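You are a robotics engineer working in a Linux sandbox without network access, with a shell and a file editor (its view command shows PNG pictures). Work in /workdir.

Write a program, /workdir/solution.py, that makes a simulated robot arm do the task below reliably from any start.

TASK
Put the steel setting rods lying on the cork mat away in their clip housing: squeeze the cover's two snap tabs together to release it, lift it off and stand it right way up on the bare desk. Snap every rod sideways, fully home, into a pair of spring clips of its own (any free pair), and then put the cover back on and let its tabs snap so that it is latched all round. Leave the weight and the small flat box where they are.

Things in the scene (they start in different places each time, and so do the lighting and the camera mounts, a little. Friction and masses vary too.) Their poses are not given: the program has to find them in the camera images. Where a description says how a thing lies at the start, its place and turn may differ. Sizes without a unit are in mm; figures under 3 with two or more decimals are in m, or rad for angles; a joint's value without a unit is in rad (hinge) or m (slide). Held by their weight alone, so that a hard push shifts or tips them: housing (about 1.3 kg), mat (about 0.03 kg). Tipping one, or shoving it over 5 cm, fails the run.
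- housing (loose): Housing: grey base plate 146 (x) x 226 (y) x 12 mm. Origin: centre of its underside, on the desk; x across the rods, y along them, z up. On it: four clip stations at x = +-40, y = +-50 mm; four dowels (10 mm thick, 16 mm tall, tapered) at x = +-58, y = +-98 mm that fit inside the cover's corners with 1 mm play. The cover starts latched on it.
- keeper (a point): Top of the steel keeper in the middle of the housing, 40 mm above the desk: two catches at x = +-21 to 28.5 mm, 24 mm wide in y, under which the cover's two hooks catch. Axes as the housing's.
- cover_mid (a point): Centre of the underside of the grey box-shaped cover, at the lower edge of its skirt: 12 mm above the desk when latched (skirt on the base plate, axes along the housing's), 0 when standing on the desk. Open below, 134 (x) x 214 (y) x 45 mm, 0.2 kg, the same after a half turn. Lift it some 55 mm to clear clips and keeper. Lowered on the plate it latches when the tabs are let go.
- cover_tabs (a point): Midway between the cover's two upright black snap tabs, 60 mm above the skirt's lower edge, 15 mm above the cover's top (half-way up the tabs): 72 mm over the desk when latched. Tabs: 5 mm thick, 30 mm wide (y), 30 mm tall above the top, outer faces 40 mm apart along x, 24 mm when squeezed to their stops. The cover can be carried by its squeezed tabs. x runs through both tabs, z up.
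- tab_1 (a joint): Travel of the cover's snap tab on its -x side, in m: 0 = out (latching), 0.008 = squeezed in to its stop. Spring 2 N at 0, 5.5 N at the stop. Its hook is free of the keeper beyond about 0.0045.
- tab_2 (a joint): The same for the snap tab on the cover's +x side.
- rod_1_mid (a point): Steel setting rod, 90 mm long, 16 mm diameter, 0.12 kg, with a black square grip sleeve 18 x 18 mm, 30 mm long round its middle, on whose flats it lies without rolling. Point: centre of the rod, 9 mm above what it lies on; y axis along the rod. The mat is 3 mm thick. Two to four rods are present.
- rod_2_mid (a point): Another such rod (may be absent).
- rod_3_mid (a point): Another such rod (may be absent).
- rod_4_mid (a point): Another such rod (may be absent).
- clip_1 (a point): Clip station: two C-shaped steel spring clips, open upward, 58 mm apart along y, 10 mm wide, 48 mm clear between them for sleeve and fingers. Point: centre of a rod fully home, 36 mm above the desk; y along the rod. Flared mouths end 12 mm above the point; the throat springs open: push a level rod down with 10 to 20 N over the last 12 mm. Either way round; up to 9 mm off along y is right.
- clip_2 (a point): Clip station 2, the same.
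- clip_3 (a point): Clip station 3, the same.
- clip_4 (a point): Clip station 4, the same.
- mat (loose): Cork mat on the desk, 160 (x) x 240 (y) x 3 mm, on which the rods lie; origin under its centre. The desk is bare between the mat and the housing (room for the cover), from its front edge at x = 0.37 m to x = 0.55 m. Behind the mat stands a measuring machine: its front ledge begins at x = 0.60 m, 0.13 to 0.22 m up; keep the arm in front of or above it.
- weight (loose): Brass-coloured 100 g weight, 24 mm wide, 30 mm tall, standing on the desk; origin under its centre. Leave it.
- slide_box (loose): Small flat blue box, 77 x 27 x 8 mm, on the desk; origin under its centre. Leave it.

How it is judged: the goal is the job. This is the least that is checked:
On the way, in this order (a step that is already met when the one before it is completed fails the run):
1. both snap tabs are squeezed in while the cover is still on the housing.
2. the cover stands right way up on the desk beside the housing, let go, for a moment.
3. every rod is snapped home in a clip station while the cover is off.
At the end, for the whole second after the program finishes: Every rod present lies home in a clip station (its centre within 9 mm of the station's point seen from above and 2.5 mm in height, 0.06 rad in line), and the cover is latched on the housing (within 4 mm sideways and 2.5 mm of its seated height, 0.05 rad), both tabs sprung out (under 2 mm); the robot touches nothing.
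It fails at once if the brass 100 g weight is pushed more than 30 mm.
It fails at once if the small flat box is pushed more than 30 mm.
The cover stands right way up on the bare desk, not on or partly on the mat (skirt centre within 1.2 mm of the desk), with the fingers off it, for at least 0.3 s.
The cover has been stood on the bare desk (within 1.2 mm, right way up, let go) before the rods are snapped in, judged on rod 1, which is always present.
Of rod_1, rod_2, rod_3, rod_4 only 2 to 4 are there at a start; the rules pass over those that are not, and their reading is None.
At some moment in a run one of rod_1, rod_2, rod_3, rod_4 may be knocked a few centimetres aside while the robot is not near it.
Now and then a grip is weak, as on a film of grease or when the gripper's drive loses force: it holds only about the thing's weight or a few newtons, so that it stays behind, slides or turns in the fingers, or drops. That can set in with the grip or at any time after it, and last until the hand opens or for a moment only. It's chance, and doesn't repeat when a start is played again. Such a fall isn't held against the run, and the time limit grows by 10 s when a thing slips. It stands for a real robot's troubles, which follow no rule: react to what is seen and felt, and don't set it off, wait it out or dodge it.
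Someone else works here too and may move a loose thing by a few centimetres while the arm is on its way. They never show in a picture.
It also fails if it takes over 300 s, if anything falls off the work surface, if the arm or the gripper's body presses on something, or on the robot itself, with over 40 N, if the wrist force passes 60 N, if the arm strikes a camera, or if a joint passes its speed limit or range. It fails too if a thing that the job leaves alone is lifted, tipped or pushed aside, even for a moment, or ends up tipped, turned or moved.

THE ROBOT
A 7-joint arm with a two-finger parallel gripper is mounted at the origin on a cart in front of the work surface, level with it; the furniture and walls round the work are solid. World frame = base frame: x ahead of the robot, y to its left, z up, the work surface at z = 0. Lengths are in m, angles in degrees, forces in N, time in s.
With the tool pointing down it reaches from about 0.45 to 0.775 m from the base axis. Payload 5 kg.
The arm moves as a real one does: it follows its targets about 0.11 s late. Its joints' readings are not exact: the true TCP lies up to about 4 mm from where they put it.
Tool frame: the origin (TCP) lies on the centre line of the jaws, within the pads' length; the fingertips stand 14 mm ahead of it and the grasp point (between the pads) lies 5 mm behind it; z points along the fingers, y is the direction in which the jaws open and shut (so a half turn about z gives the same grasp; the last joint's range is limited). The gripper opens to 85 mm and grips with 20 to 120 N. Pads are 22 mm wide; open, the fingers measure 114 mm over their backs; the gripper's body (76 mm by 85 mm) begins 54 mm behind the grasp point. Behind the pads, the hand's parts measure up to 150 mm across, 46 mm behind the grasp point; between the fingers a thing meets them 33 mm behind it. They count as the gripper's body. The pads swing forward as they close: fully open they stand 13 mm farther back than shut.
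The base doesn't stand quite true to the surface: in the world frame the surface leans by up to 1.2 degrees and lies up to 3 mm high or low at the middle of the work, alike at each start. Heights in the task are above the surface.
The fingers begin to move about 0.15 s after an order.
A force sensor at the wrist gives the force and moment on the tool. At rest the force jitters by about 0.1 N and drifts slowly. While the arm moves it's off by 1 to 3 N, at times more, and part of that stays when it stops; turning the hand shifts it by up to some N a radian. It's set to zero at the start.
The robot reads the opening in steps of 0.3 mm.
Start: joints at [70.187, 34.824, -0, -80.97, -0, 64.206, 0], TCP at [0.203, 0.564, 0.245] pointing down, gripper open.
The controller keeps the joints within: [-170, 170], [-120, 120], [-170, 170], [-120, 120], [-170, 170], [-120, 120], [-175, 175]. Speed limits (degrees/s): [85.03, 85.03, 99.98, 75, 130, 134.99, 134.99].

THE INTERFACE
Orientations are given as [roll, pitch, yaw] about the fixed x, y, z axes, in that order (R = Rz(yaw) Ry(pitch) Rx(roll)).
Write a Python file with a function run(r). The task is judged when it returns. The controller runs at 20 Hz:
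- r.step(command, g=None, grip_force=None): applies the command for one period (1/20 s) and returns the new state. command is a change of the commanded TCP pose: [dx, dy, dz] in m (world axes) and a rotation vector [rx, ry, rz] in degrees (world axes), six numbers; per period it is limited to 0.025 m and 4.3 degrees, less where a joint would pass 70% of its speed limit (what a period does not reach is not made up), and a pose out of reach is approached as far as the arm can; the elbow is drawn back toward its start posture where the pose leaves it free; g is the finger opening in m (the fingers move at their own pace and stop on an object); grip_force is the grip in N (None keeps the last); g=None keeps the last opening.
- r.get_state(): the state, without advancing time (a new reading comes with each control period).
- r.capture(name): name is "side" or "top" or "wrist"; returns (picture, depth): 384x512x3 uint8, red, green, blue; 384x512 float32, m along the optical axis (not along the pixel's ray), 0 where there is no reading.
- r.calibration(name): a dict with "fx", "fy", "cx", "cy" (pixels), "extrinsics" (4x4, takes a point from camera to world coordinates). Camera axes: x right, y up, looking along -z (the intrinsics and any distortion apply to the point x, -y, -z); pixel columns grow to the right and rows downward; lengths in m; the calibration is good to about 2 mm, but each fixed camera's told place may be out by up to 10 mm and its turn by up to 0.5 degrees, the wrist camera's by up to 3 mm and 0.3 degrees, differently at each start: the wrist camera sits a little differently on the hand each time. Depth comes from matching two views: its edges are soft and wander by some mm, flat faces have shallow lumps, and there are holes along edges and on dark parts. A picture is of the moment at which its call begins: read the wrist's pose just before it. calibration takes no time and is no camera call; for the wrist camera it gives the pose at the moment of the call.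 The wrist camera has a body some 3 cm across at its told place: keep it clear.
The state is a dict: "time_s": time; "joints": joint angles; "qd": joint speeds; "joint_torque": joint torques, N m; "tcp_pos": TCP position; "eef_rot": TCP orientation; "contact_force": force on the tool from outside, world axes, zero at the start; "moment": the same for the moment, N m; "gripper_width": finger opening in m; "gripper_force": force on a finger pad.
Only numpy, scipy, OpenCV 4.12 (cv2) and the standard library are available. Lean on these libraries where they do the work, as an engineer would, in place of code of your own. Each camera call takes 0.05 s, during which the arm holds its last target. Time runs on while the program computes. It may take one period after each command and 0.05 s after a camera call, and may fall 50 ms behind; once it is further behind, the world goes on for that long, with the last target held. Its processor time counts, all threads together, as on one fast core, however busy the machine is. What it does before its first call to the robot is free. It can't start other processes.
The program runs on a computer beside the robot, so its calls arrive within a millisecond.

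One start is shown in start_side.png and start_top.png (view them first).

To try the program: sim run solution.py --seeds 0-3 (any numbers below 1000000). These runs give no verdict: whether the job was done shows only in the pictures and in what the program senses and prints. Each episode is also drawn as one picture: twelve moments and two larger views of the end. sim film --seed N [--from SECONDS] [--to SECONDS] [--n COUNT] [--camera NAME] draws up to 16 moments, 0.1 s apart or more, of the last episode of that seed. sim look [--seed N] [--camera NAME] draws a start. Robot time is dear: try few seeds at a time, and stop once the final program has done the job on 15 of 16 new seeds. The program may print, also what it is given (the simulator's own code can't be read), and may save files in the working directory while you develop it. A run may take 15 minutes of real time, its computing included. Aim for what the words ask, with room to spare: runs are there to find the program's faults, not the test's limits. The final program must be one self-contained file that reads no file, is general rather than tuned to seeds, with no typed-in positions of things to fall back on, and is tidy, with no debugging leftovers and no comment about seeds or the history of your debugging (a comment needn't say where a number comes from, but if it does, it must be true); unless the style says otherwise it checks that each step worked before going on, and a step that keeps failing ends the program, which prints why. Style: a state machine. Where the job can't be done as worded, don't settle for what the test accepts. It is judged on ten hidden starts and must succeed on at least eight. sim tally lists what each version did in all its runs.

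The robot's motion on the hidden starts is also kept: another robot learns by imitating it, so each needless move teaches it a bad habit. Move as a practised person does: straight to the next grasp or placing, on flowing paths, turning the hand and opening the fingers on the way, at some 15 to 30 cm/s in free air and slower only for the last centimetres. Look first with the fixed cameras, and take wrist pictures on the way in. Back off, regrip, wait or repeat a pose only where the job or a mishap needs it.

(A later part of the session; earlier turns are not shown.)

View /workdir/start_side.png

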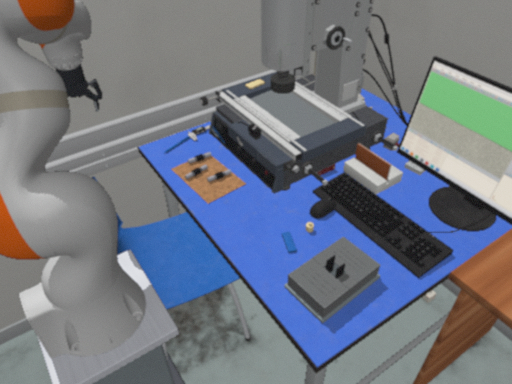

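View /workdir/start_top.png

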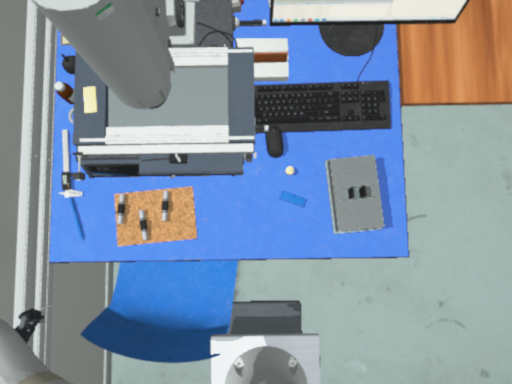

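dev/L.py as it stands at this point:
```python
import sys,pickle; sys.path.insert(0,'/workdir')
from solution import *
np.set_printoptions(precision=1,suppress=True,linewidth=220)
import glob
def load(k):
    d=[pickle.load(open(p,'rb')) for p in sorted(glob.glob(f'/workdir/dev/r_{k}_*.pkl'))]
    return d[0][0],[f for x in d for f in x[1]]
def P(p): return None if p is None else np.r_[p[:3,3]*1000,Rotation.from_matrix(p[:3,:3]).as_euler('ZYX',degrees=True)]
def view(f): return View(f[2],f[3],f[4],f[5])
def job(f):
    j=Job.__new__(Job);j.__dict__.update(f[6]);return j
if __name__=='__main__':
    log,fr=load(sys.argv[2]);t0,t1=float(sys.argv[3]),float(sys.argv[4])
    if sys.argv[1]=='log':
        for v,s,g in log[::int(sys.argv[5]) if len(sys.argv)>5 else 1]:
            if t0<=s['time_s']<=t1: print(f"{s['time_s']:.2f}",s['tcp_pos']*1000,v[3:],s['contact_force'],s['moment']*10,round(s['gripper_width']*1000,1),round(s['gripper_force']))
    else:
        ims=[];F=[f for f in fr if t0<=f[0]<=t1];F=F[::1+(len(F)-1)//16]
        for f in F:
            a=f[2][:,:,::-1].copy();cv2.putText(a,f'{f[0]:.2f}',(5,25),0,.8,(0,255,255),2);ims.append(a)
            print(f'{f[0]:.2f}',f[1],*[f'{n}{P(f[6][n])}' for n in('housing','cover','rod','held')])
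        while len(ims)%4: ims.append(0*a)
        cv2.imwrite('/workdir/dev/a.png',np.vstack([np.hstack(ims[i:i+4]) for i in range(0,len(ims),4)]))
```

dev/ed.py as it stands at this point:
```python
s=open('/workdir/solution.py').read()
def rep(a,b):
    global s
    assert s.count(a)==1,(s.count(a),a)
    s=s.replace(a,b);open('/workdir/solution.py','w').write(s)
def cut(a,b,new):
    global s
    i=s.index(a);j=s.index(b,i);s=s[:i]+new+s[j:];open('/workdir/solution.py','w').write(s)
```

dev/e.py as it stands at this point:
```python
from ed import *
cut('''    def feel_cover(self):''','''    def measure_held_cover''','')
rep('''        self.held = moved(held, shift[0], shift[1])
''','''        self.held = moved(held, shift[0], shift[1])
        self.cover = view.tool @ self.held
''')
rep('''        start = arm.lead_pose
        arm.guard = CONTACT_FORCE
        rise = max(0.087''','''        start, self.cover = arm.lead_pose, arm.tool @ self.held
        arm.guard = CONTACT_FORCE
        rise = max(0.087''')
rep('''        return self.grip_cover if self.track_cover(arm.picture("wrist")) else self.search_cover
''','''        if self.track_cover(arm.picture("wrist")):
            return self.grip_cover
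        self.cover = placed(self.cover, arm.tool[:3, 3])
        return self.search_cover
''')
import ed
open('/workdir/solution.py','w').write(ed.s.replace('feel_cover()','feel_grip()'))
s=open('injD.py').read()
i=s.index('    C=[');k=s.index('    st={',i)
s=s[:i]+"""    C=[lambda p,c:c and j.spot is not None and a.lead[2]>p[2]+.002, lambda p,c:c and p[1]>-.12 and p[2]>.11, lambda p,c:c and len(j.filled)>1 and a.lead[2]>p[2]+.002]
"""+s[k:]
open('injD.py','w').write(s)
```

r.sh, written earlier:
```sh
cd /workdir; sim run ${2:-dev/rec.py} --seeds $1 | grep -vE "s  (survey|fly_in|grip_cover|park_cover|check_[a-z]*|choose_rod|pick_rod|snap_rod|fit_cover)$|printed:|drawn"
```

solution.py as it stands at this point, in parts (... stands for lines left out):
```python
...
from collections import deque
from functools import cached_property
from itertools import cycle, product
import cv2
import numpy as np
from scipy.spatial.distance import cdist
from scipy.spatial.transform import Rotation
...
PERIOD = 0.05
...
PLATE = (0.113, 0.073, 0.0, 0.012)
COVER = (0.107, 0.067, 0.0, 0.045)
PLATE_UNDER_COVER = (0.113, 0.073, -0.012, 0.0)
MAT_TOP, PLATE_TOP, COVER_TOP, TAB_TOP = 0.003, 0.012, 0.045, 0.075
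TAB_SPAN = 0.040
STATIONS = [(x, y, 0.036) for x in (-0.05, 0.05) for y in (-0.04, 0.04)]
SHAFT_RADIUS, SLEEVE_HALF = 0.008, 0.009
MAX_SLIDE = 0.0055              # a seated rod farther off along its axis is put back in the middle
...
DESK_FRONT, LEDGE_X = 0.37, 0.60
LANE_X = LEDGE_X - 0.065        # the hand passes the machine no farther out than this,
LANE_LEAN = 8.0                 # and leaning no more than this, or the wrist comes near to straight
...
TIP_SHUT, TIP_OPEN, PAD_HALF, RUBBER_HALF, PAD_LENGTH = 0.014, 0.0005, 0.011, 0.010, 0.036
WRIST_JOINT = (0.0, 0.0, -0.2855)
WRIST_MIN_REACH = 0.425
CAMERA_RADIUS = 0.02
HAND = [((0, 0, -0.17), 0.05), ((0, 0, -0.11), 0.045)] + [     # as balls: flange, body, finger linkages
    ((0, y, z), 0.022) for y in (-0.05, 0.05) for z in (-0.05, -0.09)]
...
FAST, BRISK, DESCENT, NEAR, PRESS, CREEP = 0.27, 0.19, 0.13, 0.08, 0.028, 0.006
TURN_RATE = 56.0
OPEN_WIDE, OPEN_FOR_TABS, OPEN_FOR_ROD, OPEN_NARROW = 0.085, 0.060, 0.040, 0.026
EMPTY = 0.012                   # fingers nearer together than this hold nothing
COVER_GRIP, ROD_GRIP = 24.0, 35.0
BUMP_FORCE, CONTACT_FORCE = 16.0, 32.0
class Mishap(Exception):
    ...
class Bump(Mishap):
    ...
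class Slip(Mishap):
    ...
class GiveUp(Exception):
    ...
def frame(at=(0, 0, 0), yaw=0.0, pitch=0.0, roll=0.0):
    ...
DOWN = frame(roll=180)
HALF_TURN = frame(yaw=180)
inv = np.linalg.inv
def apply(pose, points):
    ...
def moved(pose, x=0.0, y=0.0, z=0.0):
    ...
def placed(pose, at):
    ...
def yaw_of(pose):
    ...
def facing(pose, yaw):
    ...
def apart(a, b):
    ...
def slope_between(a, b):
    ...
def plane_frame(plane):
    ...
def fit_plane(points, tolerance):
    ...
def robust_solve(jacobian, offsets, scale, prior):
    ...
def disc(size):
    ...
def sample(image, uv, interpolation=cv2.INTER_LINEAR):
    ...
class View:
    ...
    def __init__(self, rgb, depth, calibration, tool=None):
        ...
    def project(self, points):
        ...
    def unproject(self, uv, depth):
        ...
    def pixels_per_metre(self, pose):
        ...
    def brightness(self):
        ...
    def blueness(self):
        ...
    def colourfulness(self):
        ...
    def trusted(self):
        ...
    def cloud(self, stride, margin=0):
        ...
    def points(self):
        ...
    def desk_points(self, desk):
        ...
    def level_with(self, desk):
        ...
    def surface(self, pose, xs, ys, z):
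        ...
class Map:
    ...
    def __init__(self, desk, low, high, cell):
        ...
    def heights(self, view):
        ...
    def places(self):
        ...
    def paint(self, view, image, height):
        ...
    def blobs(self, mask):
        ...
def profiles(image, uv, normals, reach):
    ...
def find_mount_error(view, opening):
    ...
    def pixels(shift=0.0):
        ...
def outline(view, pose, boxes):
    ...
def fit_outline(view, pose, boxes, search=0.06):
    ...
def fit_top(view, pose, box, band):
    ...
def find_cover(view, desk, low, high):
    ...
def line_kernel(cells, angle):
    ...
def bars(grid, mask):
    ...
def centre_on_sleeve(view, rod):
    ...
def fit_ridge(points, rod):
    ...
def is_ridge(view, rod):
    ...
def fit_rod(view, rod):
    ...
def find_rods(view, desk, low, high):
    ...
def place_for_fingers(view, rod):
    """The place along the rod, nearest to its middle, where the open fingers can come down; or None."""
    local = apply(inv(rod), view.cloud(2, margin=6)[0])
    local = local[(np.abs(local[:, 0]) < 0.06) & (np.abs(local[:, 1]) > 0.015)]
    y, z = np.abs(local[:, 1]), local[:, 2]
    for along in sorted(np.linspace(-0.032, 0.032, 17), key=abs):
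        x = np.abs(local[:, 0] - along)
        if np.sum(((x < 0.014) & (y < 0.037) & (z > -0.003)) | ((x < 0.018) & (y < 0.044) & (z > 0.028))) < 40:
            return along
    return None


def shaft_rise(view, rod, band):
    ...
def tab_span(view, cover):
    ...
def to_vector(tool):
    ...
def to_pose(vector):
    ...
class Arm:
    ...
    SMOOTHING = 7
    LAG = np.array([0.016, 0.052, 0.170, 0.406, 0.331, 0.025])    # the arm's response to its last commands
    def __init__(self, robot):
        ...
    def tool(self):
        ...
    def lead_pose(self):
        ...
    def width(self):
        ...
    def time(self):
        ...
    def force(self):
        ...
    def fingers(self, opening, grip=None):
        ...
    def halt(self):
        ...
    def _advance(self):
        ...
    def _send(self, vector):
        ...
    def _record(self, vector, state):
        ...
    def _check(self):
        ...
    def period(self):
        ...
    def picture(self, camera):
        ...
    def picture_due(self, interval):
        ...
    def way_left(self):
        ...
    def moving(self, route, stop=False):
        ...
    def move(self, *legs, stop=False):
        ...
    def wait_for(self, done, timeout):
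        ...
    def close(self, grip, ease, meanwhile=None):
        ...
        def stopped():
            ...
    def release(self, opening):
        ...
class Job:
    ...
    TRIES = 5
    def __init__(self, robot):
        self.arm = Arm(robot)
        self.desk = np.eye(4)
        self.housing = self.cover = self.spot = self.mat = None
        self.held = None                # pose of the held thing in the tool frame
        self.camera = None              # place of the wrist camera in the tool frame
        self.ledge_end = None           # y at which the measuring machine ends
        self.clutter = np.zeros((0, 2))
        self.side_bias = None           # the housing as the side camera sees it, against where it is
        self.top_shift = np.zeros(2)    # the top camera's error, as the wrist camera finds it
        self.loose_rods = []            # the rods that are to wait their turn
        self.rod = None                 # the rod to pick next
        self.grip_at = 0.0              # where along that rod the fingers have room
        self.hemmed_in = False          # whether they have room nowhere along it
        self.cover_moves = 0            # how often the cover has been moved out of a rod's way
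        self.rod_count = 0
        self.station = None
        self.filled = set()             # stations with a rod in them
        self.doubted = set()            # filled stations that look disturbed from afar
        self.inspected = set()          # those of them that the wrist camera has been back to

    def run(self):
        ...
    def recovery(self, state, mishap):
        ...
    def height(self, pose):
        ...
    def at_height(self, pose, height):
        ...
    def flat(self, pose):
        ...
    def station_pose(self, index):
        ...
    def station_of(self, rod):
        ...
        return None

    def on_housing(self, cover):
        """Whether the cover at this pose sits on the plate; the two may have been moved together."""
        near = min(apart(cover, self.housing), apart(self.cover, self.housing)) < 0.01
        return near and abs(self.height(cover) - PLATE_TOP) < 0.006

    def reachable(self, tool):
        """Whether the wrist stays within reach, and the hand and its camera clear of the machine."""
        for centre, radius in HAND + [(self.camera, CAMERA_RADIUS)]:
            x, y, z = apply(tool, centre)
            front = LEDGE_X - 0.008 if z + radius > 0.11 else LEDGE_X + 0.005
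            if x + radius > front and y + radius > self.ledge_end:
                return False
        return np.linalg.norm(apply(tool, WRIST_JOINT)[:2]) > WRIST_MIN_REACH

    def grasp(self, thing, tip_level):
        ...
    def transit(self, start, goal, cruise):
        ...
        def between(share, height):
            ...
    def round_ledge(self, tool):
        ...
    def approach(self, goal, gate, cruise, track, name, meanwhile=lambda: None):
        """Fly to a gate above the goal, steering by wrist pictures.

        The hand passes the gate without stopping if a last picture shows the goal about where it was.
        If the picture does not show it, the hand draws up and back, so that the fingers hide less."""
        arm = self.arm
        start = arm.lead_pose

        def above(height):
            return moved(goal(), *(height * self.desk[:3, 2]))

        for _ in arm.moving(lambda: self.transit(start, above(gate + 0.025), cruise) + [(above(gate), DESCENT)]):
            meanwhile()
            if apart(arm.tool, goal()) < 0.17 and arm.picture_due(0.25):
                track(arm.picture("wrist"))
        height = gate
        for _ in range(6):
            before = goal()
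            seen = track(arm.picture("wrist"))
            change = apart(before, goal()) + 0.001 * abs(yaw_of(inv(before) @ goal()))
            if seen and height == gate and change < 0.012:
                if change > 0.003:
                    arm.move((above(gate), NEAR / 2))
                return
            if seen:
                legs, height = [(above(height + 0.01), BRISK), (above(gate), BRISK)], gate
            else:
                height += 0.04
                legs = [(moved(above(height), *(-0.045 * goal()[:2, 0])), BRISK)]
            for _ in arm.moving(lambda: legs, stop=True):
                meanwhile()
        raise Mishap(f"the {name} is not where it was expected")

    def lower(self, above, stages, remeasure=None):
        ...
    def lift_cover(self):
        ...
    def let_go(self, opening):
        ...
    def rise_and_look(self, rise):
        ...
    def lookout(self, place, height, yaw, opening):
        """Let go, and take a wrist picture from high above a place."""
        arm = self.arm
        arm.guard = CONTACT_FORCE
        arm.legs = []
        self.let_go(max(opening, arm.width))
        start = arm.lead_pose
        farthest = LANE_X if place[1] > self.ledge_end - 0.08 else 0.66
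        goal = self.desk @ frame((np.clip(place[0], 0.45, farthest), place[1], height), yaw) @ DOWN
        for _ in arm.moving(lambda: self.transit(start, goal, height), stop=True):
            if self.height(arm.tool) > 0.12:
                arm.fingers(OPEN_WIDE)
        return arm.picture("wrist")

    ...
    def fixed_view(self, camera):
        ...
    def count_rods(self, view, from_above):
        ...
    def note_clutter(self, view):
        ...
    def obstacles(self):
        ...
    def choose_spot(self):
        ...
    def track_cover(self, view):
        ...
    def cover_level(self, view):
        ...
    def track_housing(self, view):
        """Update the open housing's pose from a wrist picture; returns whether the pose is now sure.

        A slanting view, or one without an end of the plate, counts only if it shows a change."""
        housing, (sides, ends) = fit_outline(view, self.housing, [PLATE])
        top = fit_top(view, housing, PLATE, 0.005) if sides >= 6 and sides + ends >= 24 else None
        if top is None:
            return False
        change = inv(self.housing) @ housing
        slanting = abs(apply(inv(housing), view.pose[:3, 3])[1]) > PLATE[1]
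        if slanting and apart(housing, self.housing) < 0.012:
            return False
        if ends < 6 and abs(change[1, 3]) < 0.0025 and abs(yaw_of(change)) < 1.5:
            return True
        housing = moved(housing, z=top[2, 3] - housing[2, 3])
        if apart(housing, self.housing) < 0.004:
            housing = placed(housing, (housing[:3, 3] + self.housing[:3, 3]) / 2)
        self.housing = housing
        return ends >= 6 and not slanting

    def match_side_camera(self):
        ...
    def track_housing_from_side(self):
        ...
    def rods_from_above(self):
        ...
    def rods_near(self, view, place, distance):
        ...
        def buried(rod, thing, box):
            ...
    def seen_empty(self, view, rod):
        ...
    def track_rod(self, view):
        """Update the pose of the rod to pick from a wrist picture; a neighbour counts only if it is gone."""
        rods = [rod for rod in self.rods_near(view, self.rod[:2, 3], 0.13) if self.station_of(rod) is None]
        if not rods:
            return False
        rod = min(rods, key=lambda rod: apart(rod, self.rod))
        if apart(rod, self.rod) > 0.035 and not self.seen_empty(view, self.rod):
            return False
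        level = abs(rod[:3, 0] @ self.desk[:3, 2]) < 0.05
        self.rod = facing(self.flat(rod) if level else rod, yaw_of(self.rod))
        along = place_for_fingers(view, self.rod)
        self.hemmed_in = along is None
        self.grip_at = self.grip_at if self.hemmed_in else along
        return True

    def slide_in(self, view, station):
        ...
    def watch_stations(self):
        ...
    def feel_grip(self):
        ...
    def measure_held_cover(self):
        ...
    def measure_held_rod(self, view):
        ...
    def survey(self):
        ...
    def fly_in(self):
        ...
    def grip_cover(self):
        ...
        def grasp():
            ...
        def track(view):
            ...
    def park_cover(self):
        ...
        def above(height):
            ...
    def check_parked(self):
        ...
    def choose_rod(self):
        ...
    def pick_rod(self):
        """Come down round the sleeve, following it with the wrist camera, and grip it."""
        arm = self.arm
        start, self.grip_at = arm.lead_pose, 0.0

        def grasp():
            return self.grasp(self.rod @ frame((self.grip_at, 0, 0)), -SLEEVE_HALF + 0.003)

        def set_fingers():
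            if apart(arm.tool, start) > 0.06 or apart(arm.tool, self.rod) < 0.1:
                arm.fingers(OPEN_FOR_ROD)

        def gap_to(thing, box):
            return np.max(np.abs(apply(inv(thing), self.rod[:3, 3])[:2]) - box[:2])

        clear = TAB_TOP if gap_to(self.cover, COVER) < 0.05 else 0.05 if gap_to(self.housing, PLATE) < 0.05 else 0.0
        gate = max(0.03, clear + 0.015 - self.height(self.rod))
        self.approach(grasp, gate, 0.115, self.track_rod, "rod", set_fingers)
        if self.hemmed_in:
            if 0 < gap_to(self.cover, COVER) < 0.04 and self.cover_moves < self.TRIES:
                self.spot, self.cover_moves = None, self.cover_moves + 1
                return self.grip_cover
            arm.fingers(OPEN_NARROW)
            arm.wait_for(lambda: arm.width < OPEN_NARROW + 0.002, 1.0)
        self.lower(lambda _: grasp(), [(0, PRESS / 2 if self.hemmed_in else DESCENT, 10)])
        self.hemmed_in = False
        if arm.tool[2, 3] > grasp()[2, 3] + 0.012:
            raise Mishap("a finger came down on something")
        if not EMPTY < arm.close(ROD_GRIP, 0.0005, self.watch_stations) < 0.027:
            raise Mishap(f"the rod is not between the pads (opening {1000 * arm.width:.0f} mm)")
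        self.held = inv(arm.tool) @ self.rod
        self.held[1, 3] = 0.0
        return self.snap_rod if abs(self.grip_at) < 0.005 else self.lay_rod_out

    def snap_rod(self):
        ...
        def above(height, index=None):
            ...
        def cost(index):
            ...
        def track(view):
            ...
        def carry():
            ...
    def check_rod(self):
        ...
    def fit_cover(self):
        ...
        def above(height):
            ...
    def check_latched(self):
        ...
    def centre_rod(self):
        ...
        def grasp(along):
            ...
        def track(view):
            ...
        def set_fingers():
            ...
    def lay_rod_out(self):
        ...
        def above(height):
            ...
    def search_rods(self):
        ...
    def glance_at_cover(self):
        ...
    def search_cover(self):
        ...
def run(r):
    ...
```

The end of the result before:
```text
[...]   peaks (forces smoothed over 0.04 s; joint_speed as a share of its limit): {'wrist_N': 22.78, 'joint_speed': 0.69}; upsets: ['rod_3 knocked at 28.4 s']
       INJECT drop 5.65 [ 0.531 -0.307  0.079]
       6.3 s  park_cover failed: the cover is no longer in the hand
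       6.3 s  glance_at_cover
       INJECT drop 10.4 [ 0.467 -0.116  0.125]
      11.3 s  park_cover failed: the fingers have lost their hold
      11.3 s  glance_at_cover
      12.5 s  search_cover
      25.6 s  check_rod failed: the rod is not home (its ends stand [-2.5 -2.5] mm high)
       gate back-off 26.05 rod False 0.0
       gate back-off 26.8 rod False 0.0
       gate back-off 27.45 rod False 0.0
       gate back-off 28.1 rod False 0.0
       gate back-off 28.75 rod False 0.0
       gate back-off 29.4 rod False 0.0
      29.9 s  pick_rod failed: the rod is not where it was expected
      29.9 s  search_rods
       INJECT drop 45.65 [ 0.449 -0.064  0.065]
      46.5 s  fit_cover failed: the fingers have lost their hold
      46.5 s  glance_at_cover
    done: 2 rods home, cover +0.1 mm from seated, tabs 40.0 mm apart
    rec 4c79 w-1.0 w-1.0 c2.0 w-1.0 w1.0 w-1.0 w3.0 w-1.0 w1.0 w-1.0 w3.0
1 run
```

```bash
cd /workdir/dev && python3 L.py pic 4c79 21 26.5; python3 L.py log 4c79 23.5 25.6 2; cat > t11.py <<'E'
from L import *
log,fr=load('4c79')
for f in fr:
    if 21<f[0]<34 and f[1]=='wrist':
        j=job(f);v=view(f)
        h,n=fit_outline(v,j.housing,[PLATE]);t=fit_top(v,h,PLATE,.005)
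        print(f[0],n,P(h),P(t),'cam y',apply(inv(h),v.pose[:3,3])[1].round(3),shaft_rise(v,j.station_pose(j.station),.02)*1000 if j.station is not None else '')
E
python3 t11.py
```

View /workdir/dev/a.png

```text
22.90 wrist housing[ 531.1 -306.5    7.2   -7.5    0.    -0.5] cover[449.2 -65.    0.9 -89.9  -0.5  -0.1] rod[481.5 -90.2 107.6  -5.6   0.   -0.5] held[ -0.3   0.    8.6   0.1  -0.  180. ]
23.25 wrist housing[ 531.1 -306.5    7.2   -7.5    0.    -0.5] cover[449.2 -65.    0.9 -89.9  -0.5  -0.1] rod[ 484.2 -184.6  108.6   -6.6    0.    -0.5] held[ -0.3  -0.    8.4   0.1  -0.  180. ]
23.50 wrist housing[ 531.1 -306.5    7.2   -7.5    0.    -0.5] cover[449.2 -65.    0.9 -89.9  -0.5  -0.1] rod[ 485.8 -242.3  102.5   -7.2   -0.1   -0.5] held[ -0.3  -0.    8.4   0.1   0.1 180. ]
25.65 wrist housing[ 531.6 -306.1    5.2   -7.7    0.    -0.5] cover[449.2 -65.    0.9 -89.9  -0.5  -0.1] rod[ 485.8 -242.3  102.5   -7.2   -0.1   -0.5] heldNone
26.05 wrist housing[ 531.6 -306.1    5.2   -7.7    0.    -0.5] cover[449.2 -65.    0.9 -89.9  -0.5  -0.1] rod[ 487.5 -259.4   47.8   -7.7    0.    -0.5] heldNone
23.60 [ 486.3 -259.1   94.5] [-7.4  0.1 -0.5] [ 0.1 -3.7 -0.6] [-0.1 -0.1 -0.5] 16.9 36
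23.70 [ 486.4 -259.7   85.6] [-7.5  0.  -0.5] [-0.1 -2.2 -2. ] [ 0.2  0.1 -0.5] 16.9 36
23.80 [ 486.6 -259.7   78.6] [-7.5  0.  -0.5] [ 0.4 -2.1 -1.1] [ 0.2  0.  -0.4] 16.9 36
23.90 [ 486.8 -259.6   72.5] [-7.6  0.  -0.5] [ 0.3 -1.9 -0.8] [ 0.2 -0.1 -0.4] 16.9 36
24.00 [ 486.8 -259.6   67.2] [-7.6  0.  -0.5] [-0.3 -2.5 -1.6] [ 0.3  0.  -0.5] 16.9 36
24.10 [ 486.8 -259.6   63.9] [-7.6  0.  -0.5] [-0.1 -2.8 -1.1] [ 0.3  0.  -0.4] 16.9 36
24.20 [ 486.9 -259.6   61. ] [-7.6  0.  -0.5] [ 0.4 -3.  -1. ] [ 0.3 -0.  -0.5] 16.9 36
24.30 [ 486.9 -259.6   58.2] [-7.6  0.  -0.5] [ 0.3 -0.8  2.7] [ 3.6  0.3 -1.4] 16.9 36
24.40 [ 487.  -259.6   55.6] [-7.6  0.  -0.5] [ 0.3 -1.8  2.5] [ 3.6 -0.3 -2.1] 16.9 36
24.50 [ 486.9 -259.6   53.2] [-7.6  0.  -0.5] [ 0.2 -0.7  0.5] [ 3.5 -0.5 -2.2] 16.9 36
24.60 [ 486.9 -259.6   51.5] [-7.6  0.  -0.5] [ 0.  -1.3 -1.1] [ 3.2 -0.4 -2.2] 16.9 36
24.70 [ 486.8 -259.6   50.4] [-7.6  0.  -0.5] [-0.1 -1.4 -2. ] [ 2.8 -0.5 -2.1] 16.9 36
24.80 [ 486.8 -259.6   49.7] [-7.6  0.  -0.5] [ 0.1 -1.6 -2.3] [ 2.8 -0.4 -1.9] 16.9 36
24.90 [ 486.8 -259.6   49.1] [-7.6  0.  -0.5] [ 0.2 -1.4 -1.9] [ 2.8 -0.3 -1.6] 16.9 36
25.00 [ 486.8 -259.7   48.5] [-7.6  0.  -0.5] [ 0.1 -1.2 -1.8] [ 2.8 -0.4 -1.4] 16.9 36
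25.10 [ 486.9 -259.7   48. ] [-7.6  0.  -0.5] [ 0.2 -1.2 -1.8] [ 3.4 -0.5 -1.2] 16.9 36
25.20 [ 486.8 -259.6   47.5] [-7.6  0.  -0.5] [ 0.4 -1.1 -1.5] [ 3.5 -0.6 -1. ] 16.9 36
25.30 [ 486.9 -259.7   47.3] [-7.6  0.  -0.5] [ 0.1 -1.  -1.2] [ 3.4 -0.3 -1. ] 16.9 36
25.40 [ 486.9 -259.8   47.3] [-7.6  0.  -0.5] [ 0.1 -2.5  0. ] [ 0.3 -0.  -0.5] 30.4 0
25.50 [ 486.8 -259.7   47.8] [-7.6  0.  -0.5] [ 0.1 -2.7 -1.1] [ 0.3  0.  -0.5] 39.9 0
25.60 [ 486.7 -259.6   52.2] [-7.6  0.  -0.5] [-0.2 -2.2 -2.2] [ 0.3  0.  -0.4] 39.9 0
22.9 (27, 7) [ 535.4 -310.1    7.2   -7.8    0.    -0.5] None cam y 0.206 [nan nan]
23.25 (27, 20) [ 534.7 -310.1    7.2   -7.7    0.    -0.5] [ 534.7 -310.2    3.2   -7.7    0.1   -0.6] cam y 0.112 [nan nan]
23.5 (48, 9) [ 532.1 -305.8    7.1   -7.7    0.    -0.5] [ 532.1 -305.9    3.2   -7.7    0.1   -0.7] cam y 0.056 [nan nan]
25.65 (28, 5) [ 532.1 -305.6    5.2   -7.8    0.    -0.5] [ 532.1 -305.7    3.2   -7.8    0.    -0.7] cam y 0.046 [-2.5 -2.5]
26.05 (49, 7) [ 531.9 -305.4    5.2   -7.7    0.    -0.5] [ 531.9 -305.5    3.1   -7.7    0.1   -0.7] cam y 0.046 [-2.5 -2.7]
26.8 (48, 24) [ 531.  -304.9    5.2   -7.8    0.    -0.5] [ 531.  -305.     3.    -7.8    0.    -0.7] cam y 0.046 [-2.8 -2.8]
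27.45 (52, 24) [ 531.2 -304.9    5.2   -7.7    0.    -0.5] [ 531.2 -305.     3.    -7.7    0.1   -0.7] cam y 0.046 [-2.8 -3. ]
28.1 (54, 24) [ 531.3 -305.     5.2   -7.8    0.    -0.5] [ 531.3 -305.1    3.    -7.8    0.1   -0.7] cam y 0.046 [-3.1 -2.9]
28.75 (58, 24) [ 531.3 -305.1    5.2   -7.7    0.    -0.5] [ 531.3 -305.1    3.    -7.7    0.    -0.7] cam y 0.046 [-3.3 -3. ]
29.4 (60, 24) [ 531.4 -305.1    5.2   -7.8    0.    -0.5] [ 531.3 -305.2    2.9   -7.8    0.1   -0.7] cam y 0.046 [-3.5 -3. ]
31.05 (73, 45) [ 531.5 -306.5    5.2   -7.7    0.    -0.5] [ 531.4 -306.5    3.1   -7.7    0.1   -0.7] cam y 0.017 [-2.6 -2.7]
32.5 (21, 10) [ 533.8 -307.3    4.1   -7.8    0.    -0.5] [ 533.8 -307.4    3.6   -7.8   -0.1   -0.7] cam y 0.26 [ nan -1.2]
33.6 (29, 13) [ 533.6 -306.5    4.1   -7.7    0.    -0.5] [ 533.6 -306.5    2.5   -7.7    0.2   -0.2] cam y 0.245 [-2.5  nan]
```

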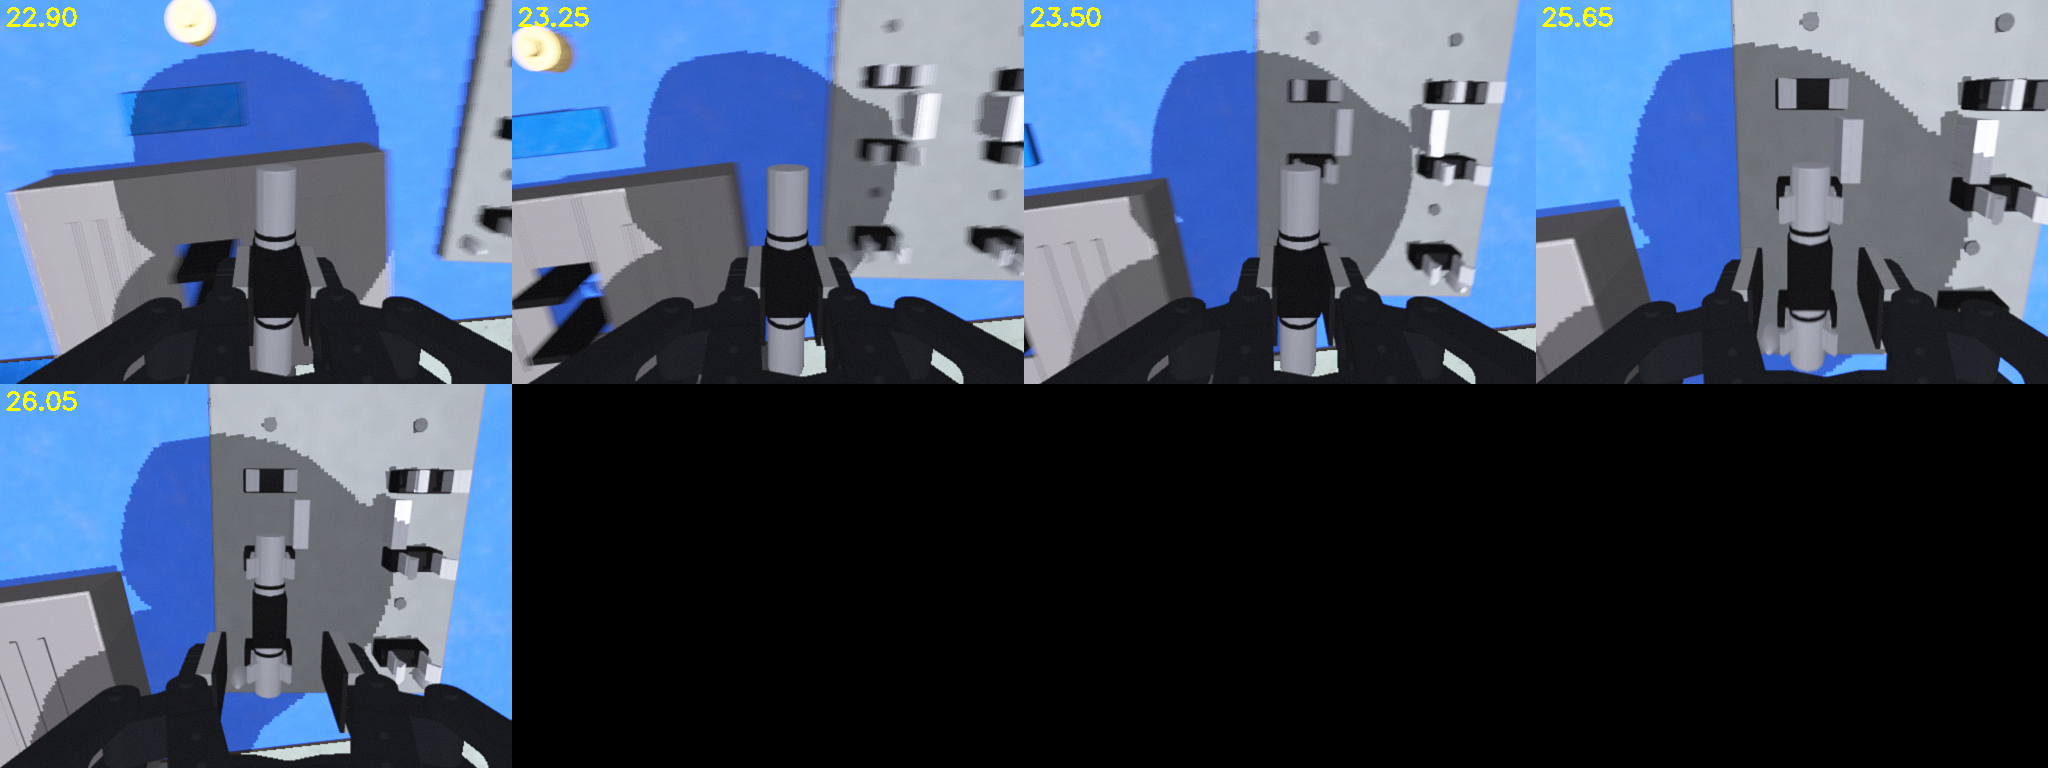

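```bash
cd /workdir/dev && cat > e.py <<'E'
from ed import *
rep('''        if ends < 6 and abs(change[1, 3]) < 0.0025 and abs(yaw_of(change)) < 1.5:
            return True
        housing = moved(housing, z=top[2, 3] - housing[2, 3])
''','''        housing, self.housing = (moved(pose, z=top[2, 3] - housing[2, 3]) for pose in (housing, self.housing))
        if ends < 6 and abs(change[1, 3]) < 0.0025 and abs(yaw_of(change)) < 1.5:
            return True
''')
rep('''        housing, self.housing = (moved(pose, z=top[2, 3] - housing[2, 3]) for pose in (housing, self.housing))
''','''        rise = top[2, 3] - housing[2, 3]
        housing, self.housing = moved(housing, z=rise), moved(self.housing, z=rise)
''')
E
python3 e.py; cd ..; python3 -m pyflakes solution.py; awk 'length>120{print FNR": "length}' solution.py; sim run solution.py --seeds 100-103
```

```text
seed 100: ran (34.51 s, 0.06 s of it while the program computed)
  peaks (forces smoothed over 0.04 s; joint_speed as a share of its limit): {'wrist_N': 19.81, 'joint_speed': 0.59}; upsets: ['rod_3 knocked at 8.7 s']
  printed:
       0.0 s  survey
       0.2 s  fly_in
       3.3 s  grip_cover
       5.6 s  park_cover
       9.0 s  check_parked
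       9.3 s  choose_rod
       9.4 s  pick_rod
      12.3 s  snap_rod
      16.4 s  check_rod
      16.6 s  choose_rod
      16.7 s  pick_rod
      20.2 s  snap_rod
      25.0 s  check_rod
      25.3 s  choose_rod
      25.4 s  grip_cover
      28.4 s  fit_cover
      32.4 s  check_latched
    done: 2 rods home, cover +0.1 mm from seated, tabs 41.0 mm apart
seed 101: ran (56.89 s, 0.39 s of it while the program computed)
  peaks (forces smoothed over 0.04 s; joint_speed as a share of its limit): {'wrist_N': 20.07, 'joint_speed': 0.56}; upsets: ['rod_1 knocked at 35.6 s']
  printed:
       0.0 s  survey
       0.3 s  fly_in
       3.2 s  grip_cover
       5.7 s  park_cover
       9.6 s  check_parked
       9.8 s  choose_rod
       9.9 s  pick_rod
      13.0 s  snap_rod
      17.1 s  check_rod
      17.3 s  choose_rod
      17.4 s  pick_rod
      20.6 s  snap_rod
      25.1 s  check_rod
      25.3 s  choose_rod
      25.4 s  pick_rod
      29.1 s  snap_rod
      33.9 s  check_rod
      34.2 s  choose_rod
      34.3 s  pick_rod
      38.3 s  snap_rod
      43.5 s  check_rod
      43.8 s  choose_rod
      43.9 s  centre_rod
      46.8 s  check_rod
      47.2 s  choose_rod
      47.3 s  grip_cover
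      50.5 s  fit_cover
      54.8 s  check_latched
    done: 4 rods home, cover -0.1 mm from seated, tabs 40.0 mm apart
seed 102: ran (47.83 s, 0.07 s of it while the program computed)
  peaks (forces smoothed over 0.04 s; joint_speed as a share of its limit): {'wrist_N': 39.47, 'joint_speed': 0.58}; upsets: ['rod_3 knocked at 13.5 s']
  printed:
       0.0 s  survey
       0.2 s  fly_in
       3.2 s  grip_cover
       5.6 s  park_cover
       9.2 s  check_parked
       9.5 s  choose_rod
       9.6 s  pick_rod
      12.6 s  snap_rod
      17.0 s  check_rod
      17.2 s  choose_rod
      17.3 s  pick_rod
      21.2 s  lay_rod_out
      23.4 s  pick_rod
      25.0 s  snap_rod
      29.1 s  check_rod
      29.3 s  choose_rod
      29.4 s  pick_rod
      33.1 s  snap_rod
      38.2 s  check_rod
      38.5 s  choose_rod
      38.6 s  grip_cover
      41.6 s  fit_cover
      45.7 s  check_latched
    done: 3 rods home, cover -0.0 mm from seated, tabs 42.0 mm apart
seed 103: ran (39.66 s, 0.16 s of it while the program computed)
  peaks (forces smoothed over 0.04 s; joint_speed as a share of its limit): {'wrist_N': 22.05, 'joint_speed': 0.55}; upsets: ['rod_3 knocked at 31.3 s']
  printed:
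       0.0 s  survey
       0.3 s  fly_in
       3.4 s  grip_cover
       5.7 s  park_cover
       9.7 s  check_parked
       9.9 s  choose_rod
      10.0 s  pick_rod
      13.2 s  snap_rod
      17.6 s  check_rod
      17.9 s  choose_rod
      18.0 s  pick_rod
      21.5 s  snap_rod
      26.1 s  check_rod
      26.5 s  choose_rod
      26.6 s  centre_rod
      29.2 s  check_rod
      29.6 s  choose_rod
      29.7 s  grip_cover
      33.0 s  fit_cover
      37.6 s  check_latched
    done: 2 rods home, cover -0.1 mm from seated, tabs 40.0 mm apart
seed 100 drawn, picture: /workdir/pics/film_59_100.png
seed 101 drawn, picture: /workdir/pics/film_59_101.png
seed 102 drawn, picture: /workdir/pics/film_59_102.png
seed 103 drawn, picture: /workdir/pics/film_59_103.png
4 run
```

```bash
cd /workdir; sim film --seed 102 --from 19 --to 25.5 --n 16; sim film --seed 103 --from 24 --to 39 --n 16 --camera wrist
```

View /workdir/pics/film_59_102.png

```text
picture: /workdir/pics/part_4_102.png
picture: /workdir/pics/part_5_103.png
```

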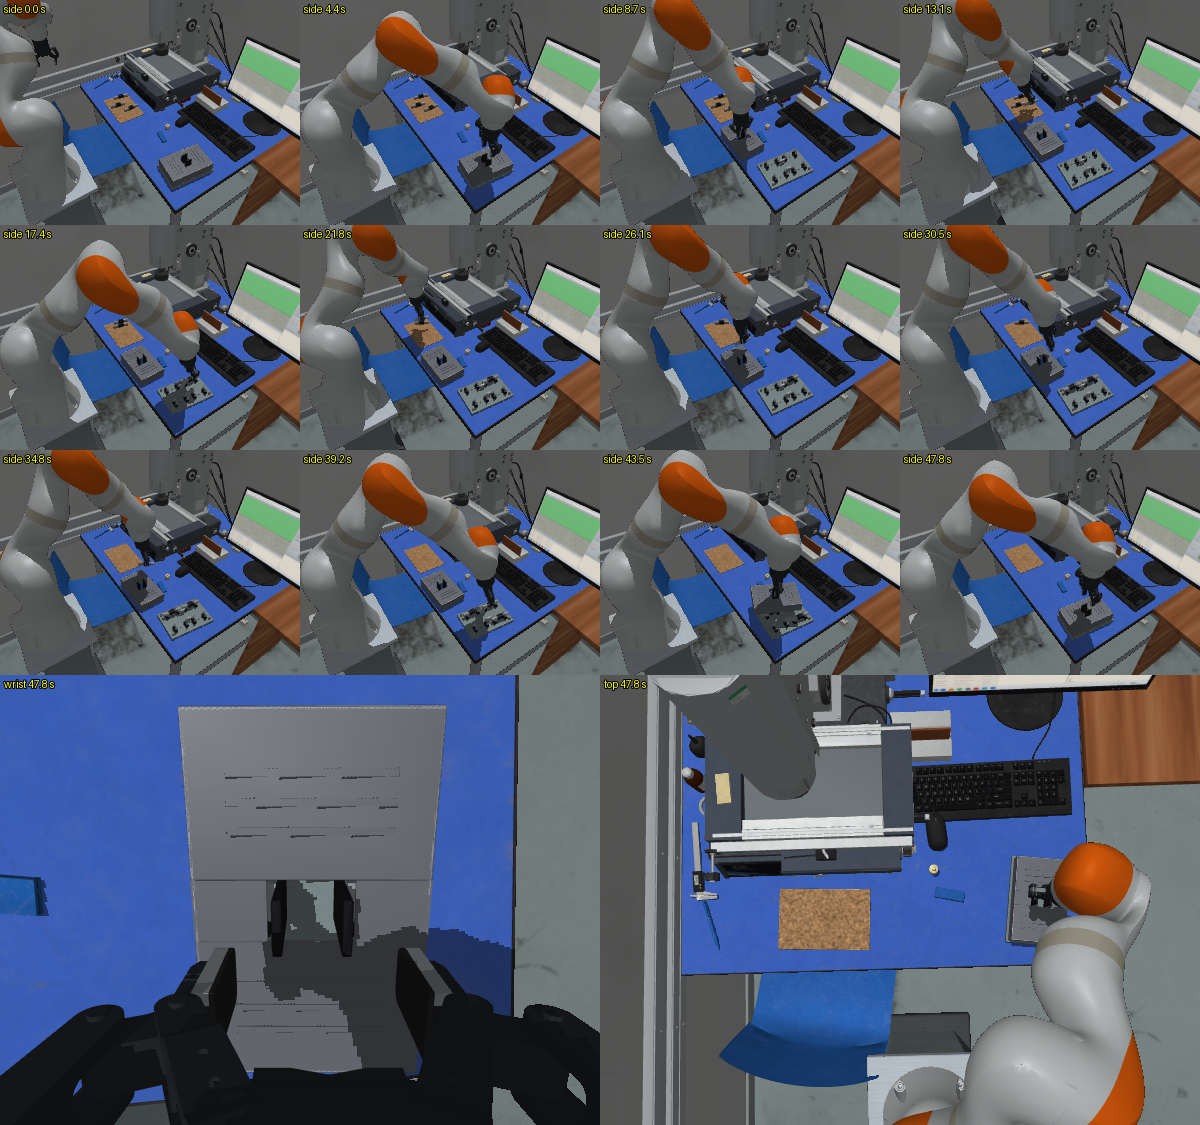

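View /workdir/pics/part_5_103.png

```bash
cd /workdir; sim film --seed 102 --from 19.5 --to 25.5 --n 16 --camera wrist;  cp $(ls -t pics/part_*102.png | head -1) dev/a.png
```

View /workdir/dev/a.png

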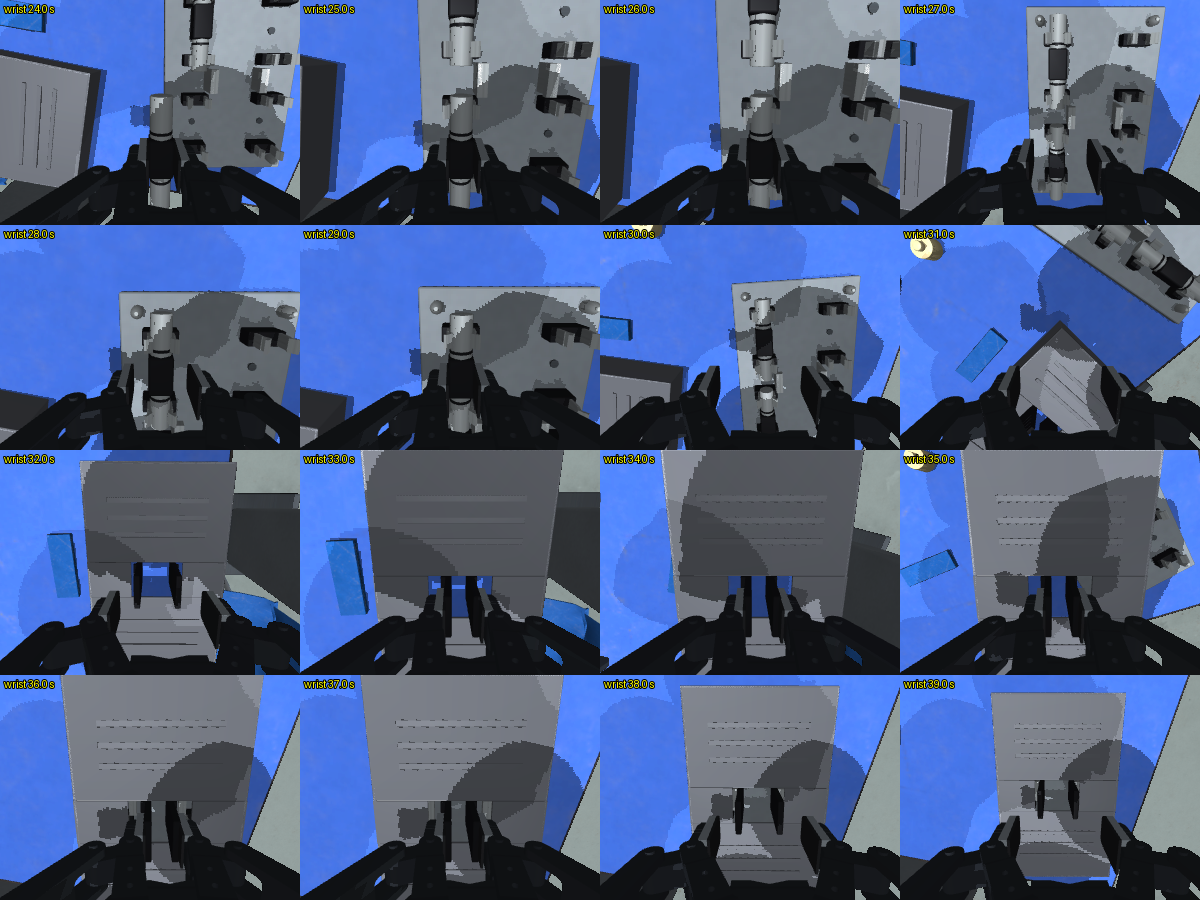

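```text
picture: /workdir/pics/part_6_102.png
```

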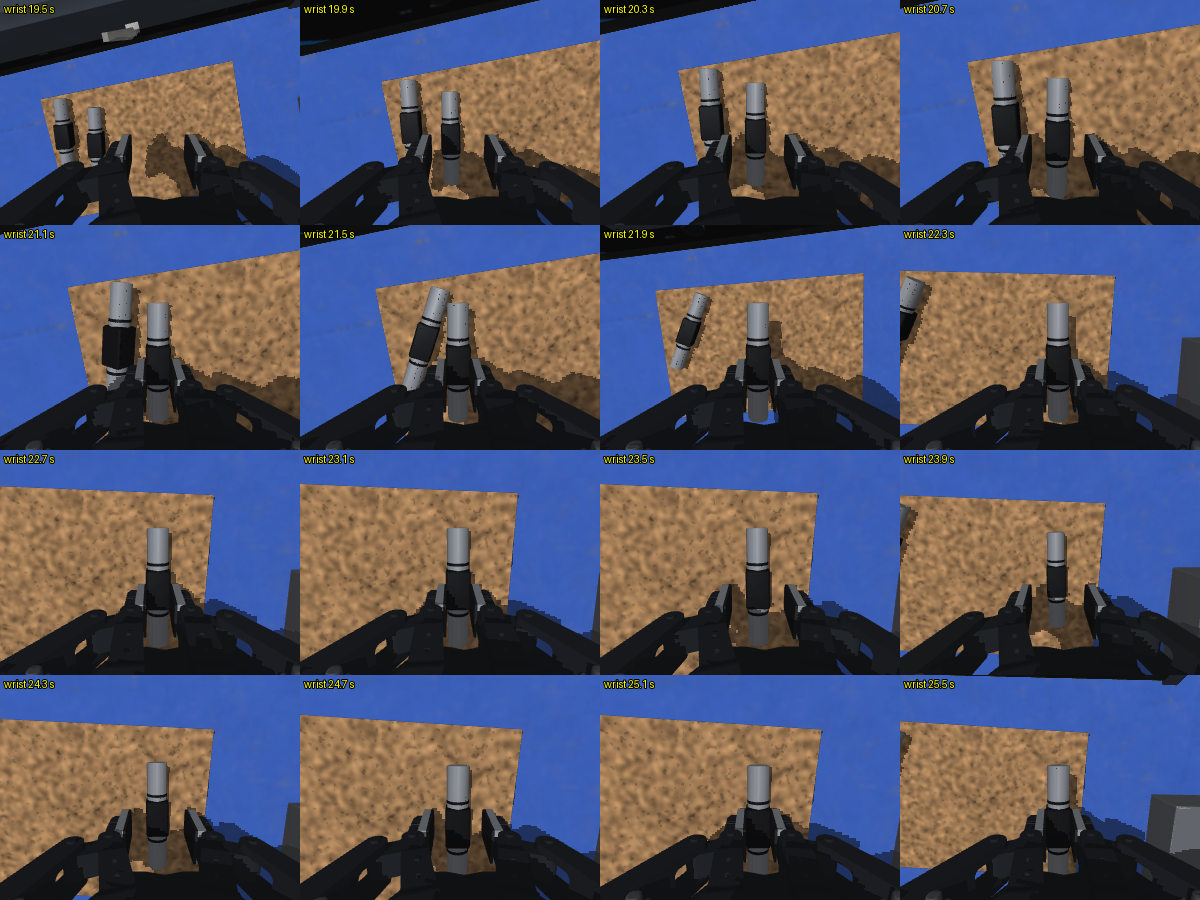

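```bash
cd /workdir/dev && cat > e.py <<'E'
from ed import *
rep('''        level = abs(rod[:3, 0] @ self.desk[:3, 2]) < 0.05
''','''        if apart(rod, self.rod) > 0.01:
            self.hemmed_in, self.grip_at = False, 0.0
        level = abs(rod[:3, 0] @ self.desk[:3, 2]) < 0.05
''')
rep('''        self.hemmed_in = along is None
        self.grip_at = self.grip_at if self.hemmed_in else along
''','''        self.hemmed_in |= along != 0
        if along is not None and self.gap_to(self.housing, PLATE) < 0:
            self.grip_at = along
''')
rep("sorted(np.linspace(-0.032, 0.032, 17), key=abs)","sorted(0.004 * np.arange(-8, 9), key=abs)")
rep('''        def gap_to(thing, box):
            return np.max(np.abs(apply(inv(thing), self.rod[:3, 3])[:2]) - box[:2])

        clear = TAB_TOP if gap_to(self.cover, COVER) < 0.05 else 0.05 if gap_to(self.housing, PLATE) < 0.05 else 0.0
''','''        by_cover, by_housing = self.gap_to(self.cover, COVER) < 0.05, self.gap_to(self.housing, PLATE) < 0.05
        clear = TAB_TOP if by_cover else 0.05 if by_housing else 0.0
''')
rep("if 0 < gap_to(self.cover","if 0 < self.gap_to(self.cover")
rep('''    def reachable(self, tool):''','''    def gap_to(self, thing, box):
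        """How far the middle of the rod to pick lies outside the thing, seen from above."""
        return np.max(np.abs(apply(inv(thing), self.rod[:3, 3])[:2]) - box[:2])

    def reachable(self, tool):''')
rep("        start, self.grip_at = arm.lead_pose, 0.0\n","        start = arm.lead_pose\n        self.hemmed_in, self.grip_at = False, 0.0\n")
rep('''        self.grip_at = 0.0              # where along that rod the fingers have room
        self.hemmed_in = False          # whether they have room nowhere along it
''','''        self.hemmed_in = False          # whether something lies close beside that rod's sleeve
        self.grip_at = 0.0              # where along it to grip: off the middle only among the clips
''')
rep('''        self.lower(lambda _: grasp(), [(0, PRESS / 2 if self.hemmed_in else DESCENT, 10)])
''','''        self.lower(lambda _: grasp(), [(0, PRESS if self.hemmed_in else DESCENT, 10)])
''')
E
python3 e.py; cd ..; python3 -m pyflakes solution.py; sh dev/r.sh 102-103
```

```text
seed 102: ran (45.98 s, 0.08 s of it while the program computed)
  peaks (forces smoothed over 0.04 s; joint_speed as a share of its limit): {'wrist_N': 23.13, 'joint_speed': 0.61}; upsets: ['rod_3 knocked at 13.4 s']
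    done: 3 rods home, cover -0.1 mm from seated, tabs 41.5 mm apart
    rec 8182 c3.0 w3.0 w2.0 c2.0 w4.0 w3.0 w4.0 w3.0 c2.0 w1.0 w4.0 w3.0 w2.0 w4.0 w2.0
seed 103: ran (39.48 s, 0.07 s of it while the program computed)
  peaks (forces smoothed over 0.04 s; joint_speed as a share of its limit): {'wrist_N': 24.82, 'joint_speed': 0.55}; upsets: ['rod_3 knocked at 31.1 s']
      26.3 s  centre_rod
    done: 2 rods home, cover -0.1 mm from seated, tabs 40.0 mm apart
    rec e294 c5.0 w6.0 w6.0 c-2.0 tNone t5.0 c2.0 w-3.0 w-3.0
2 run
```

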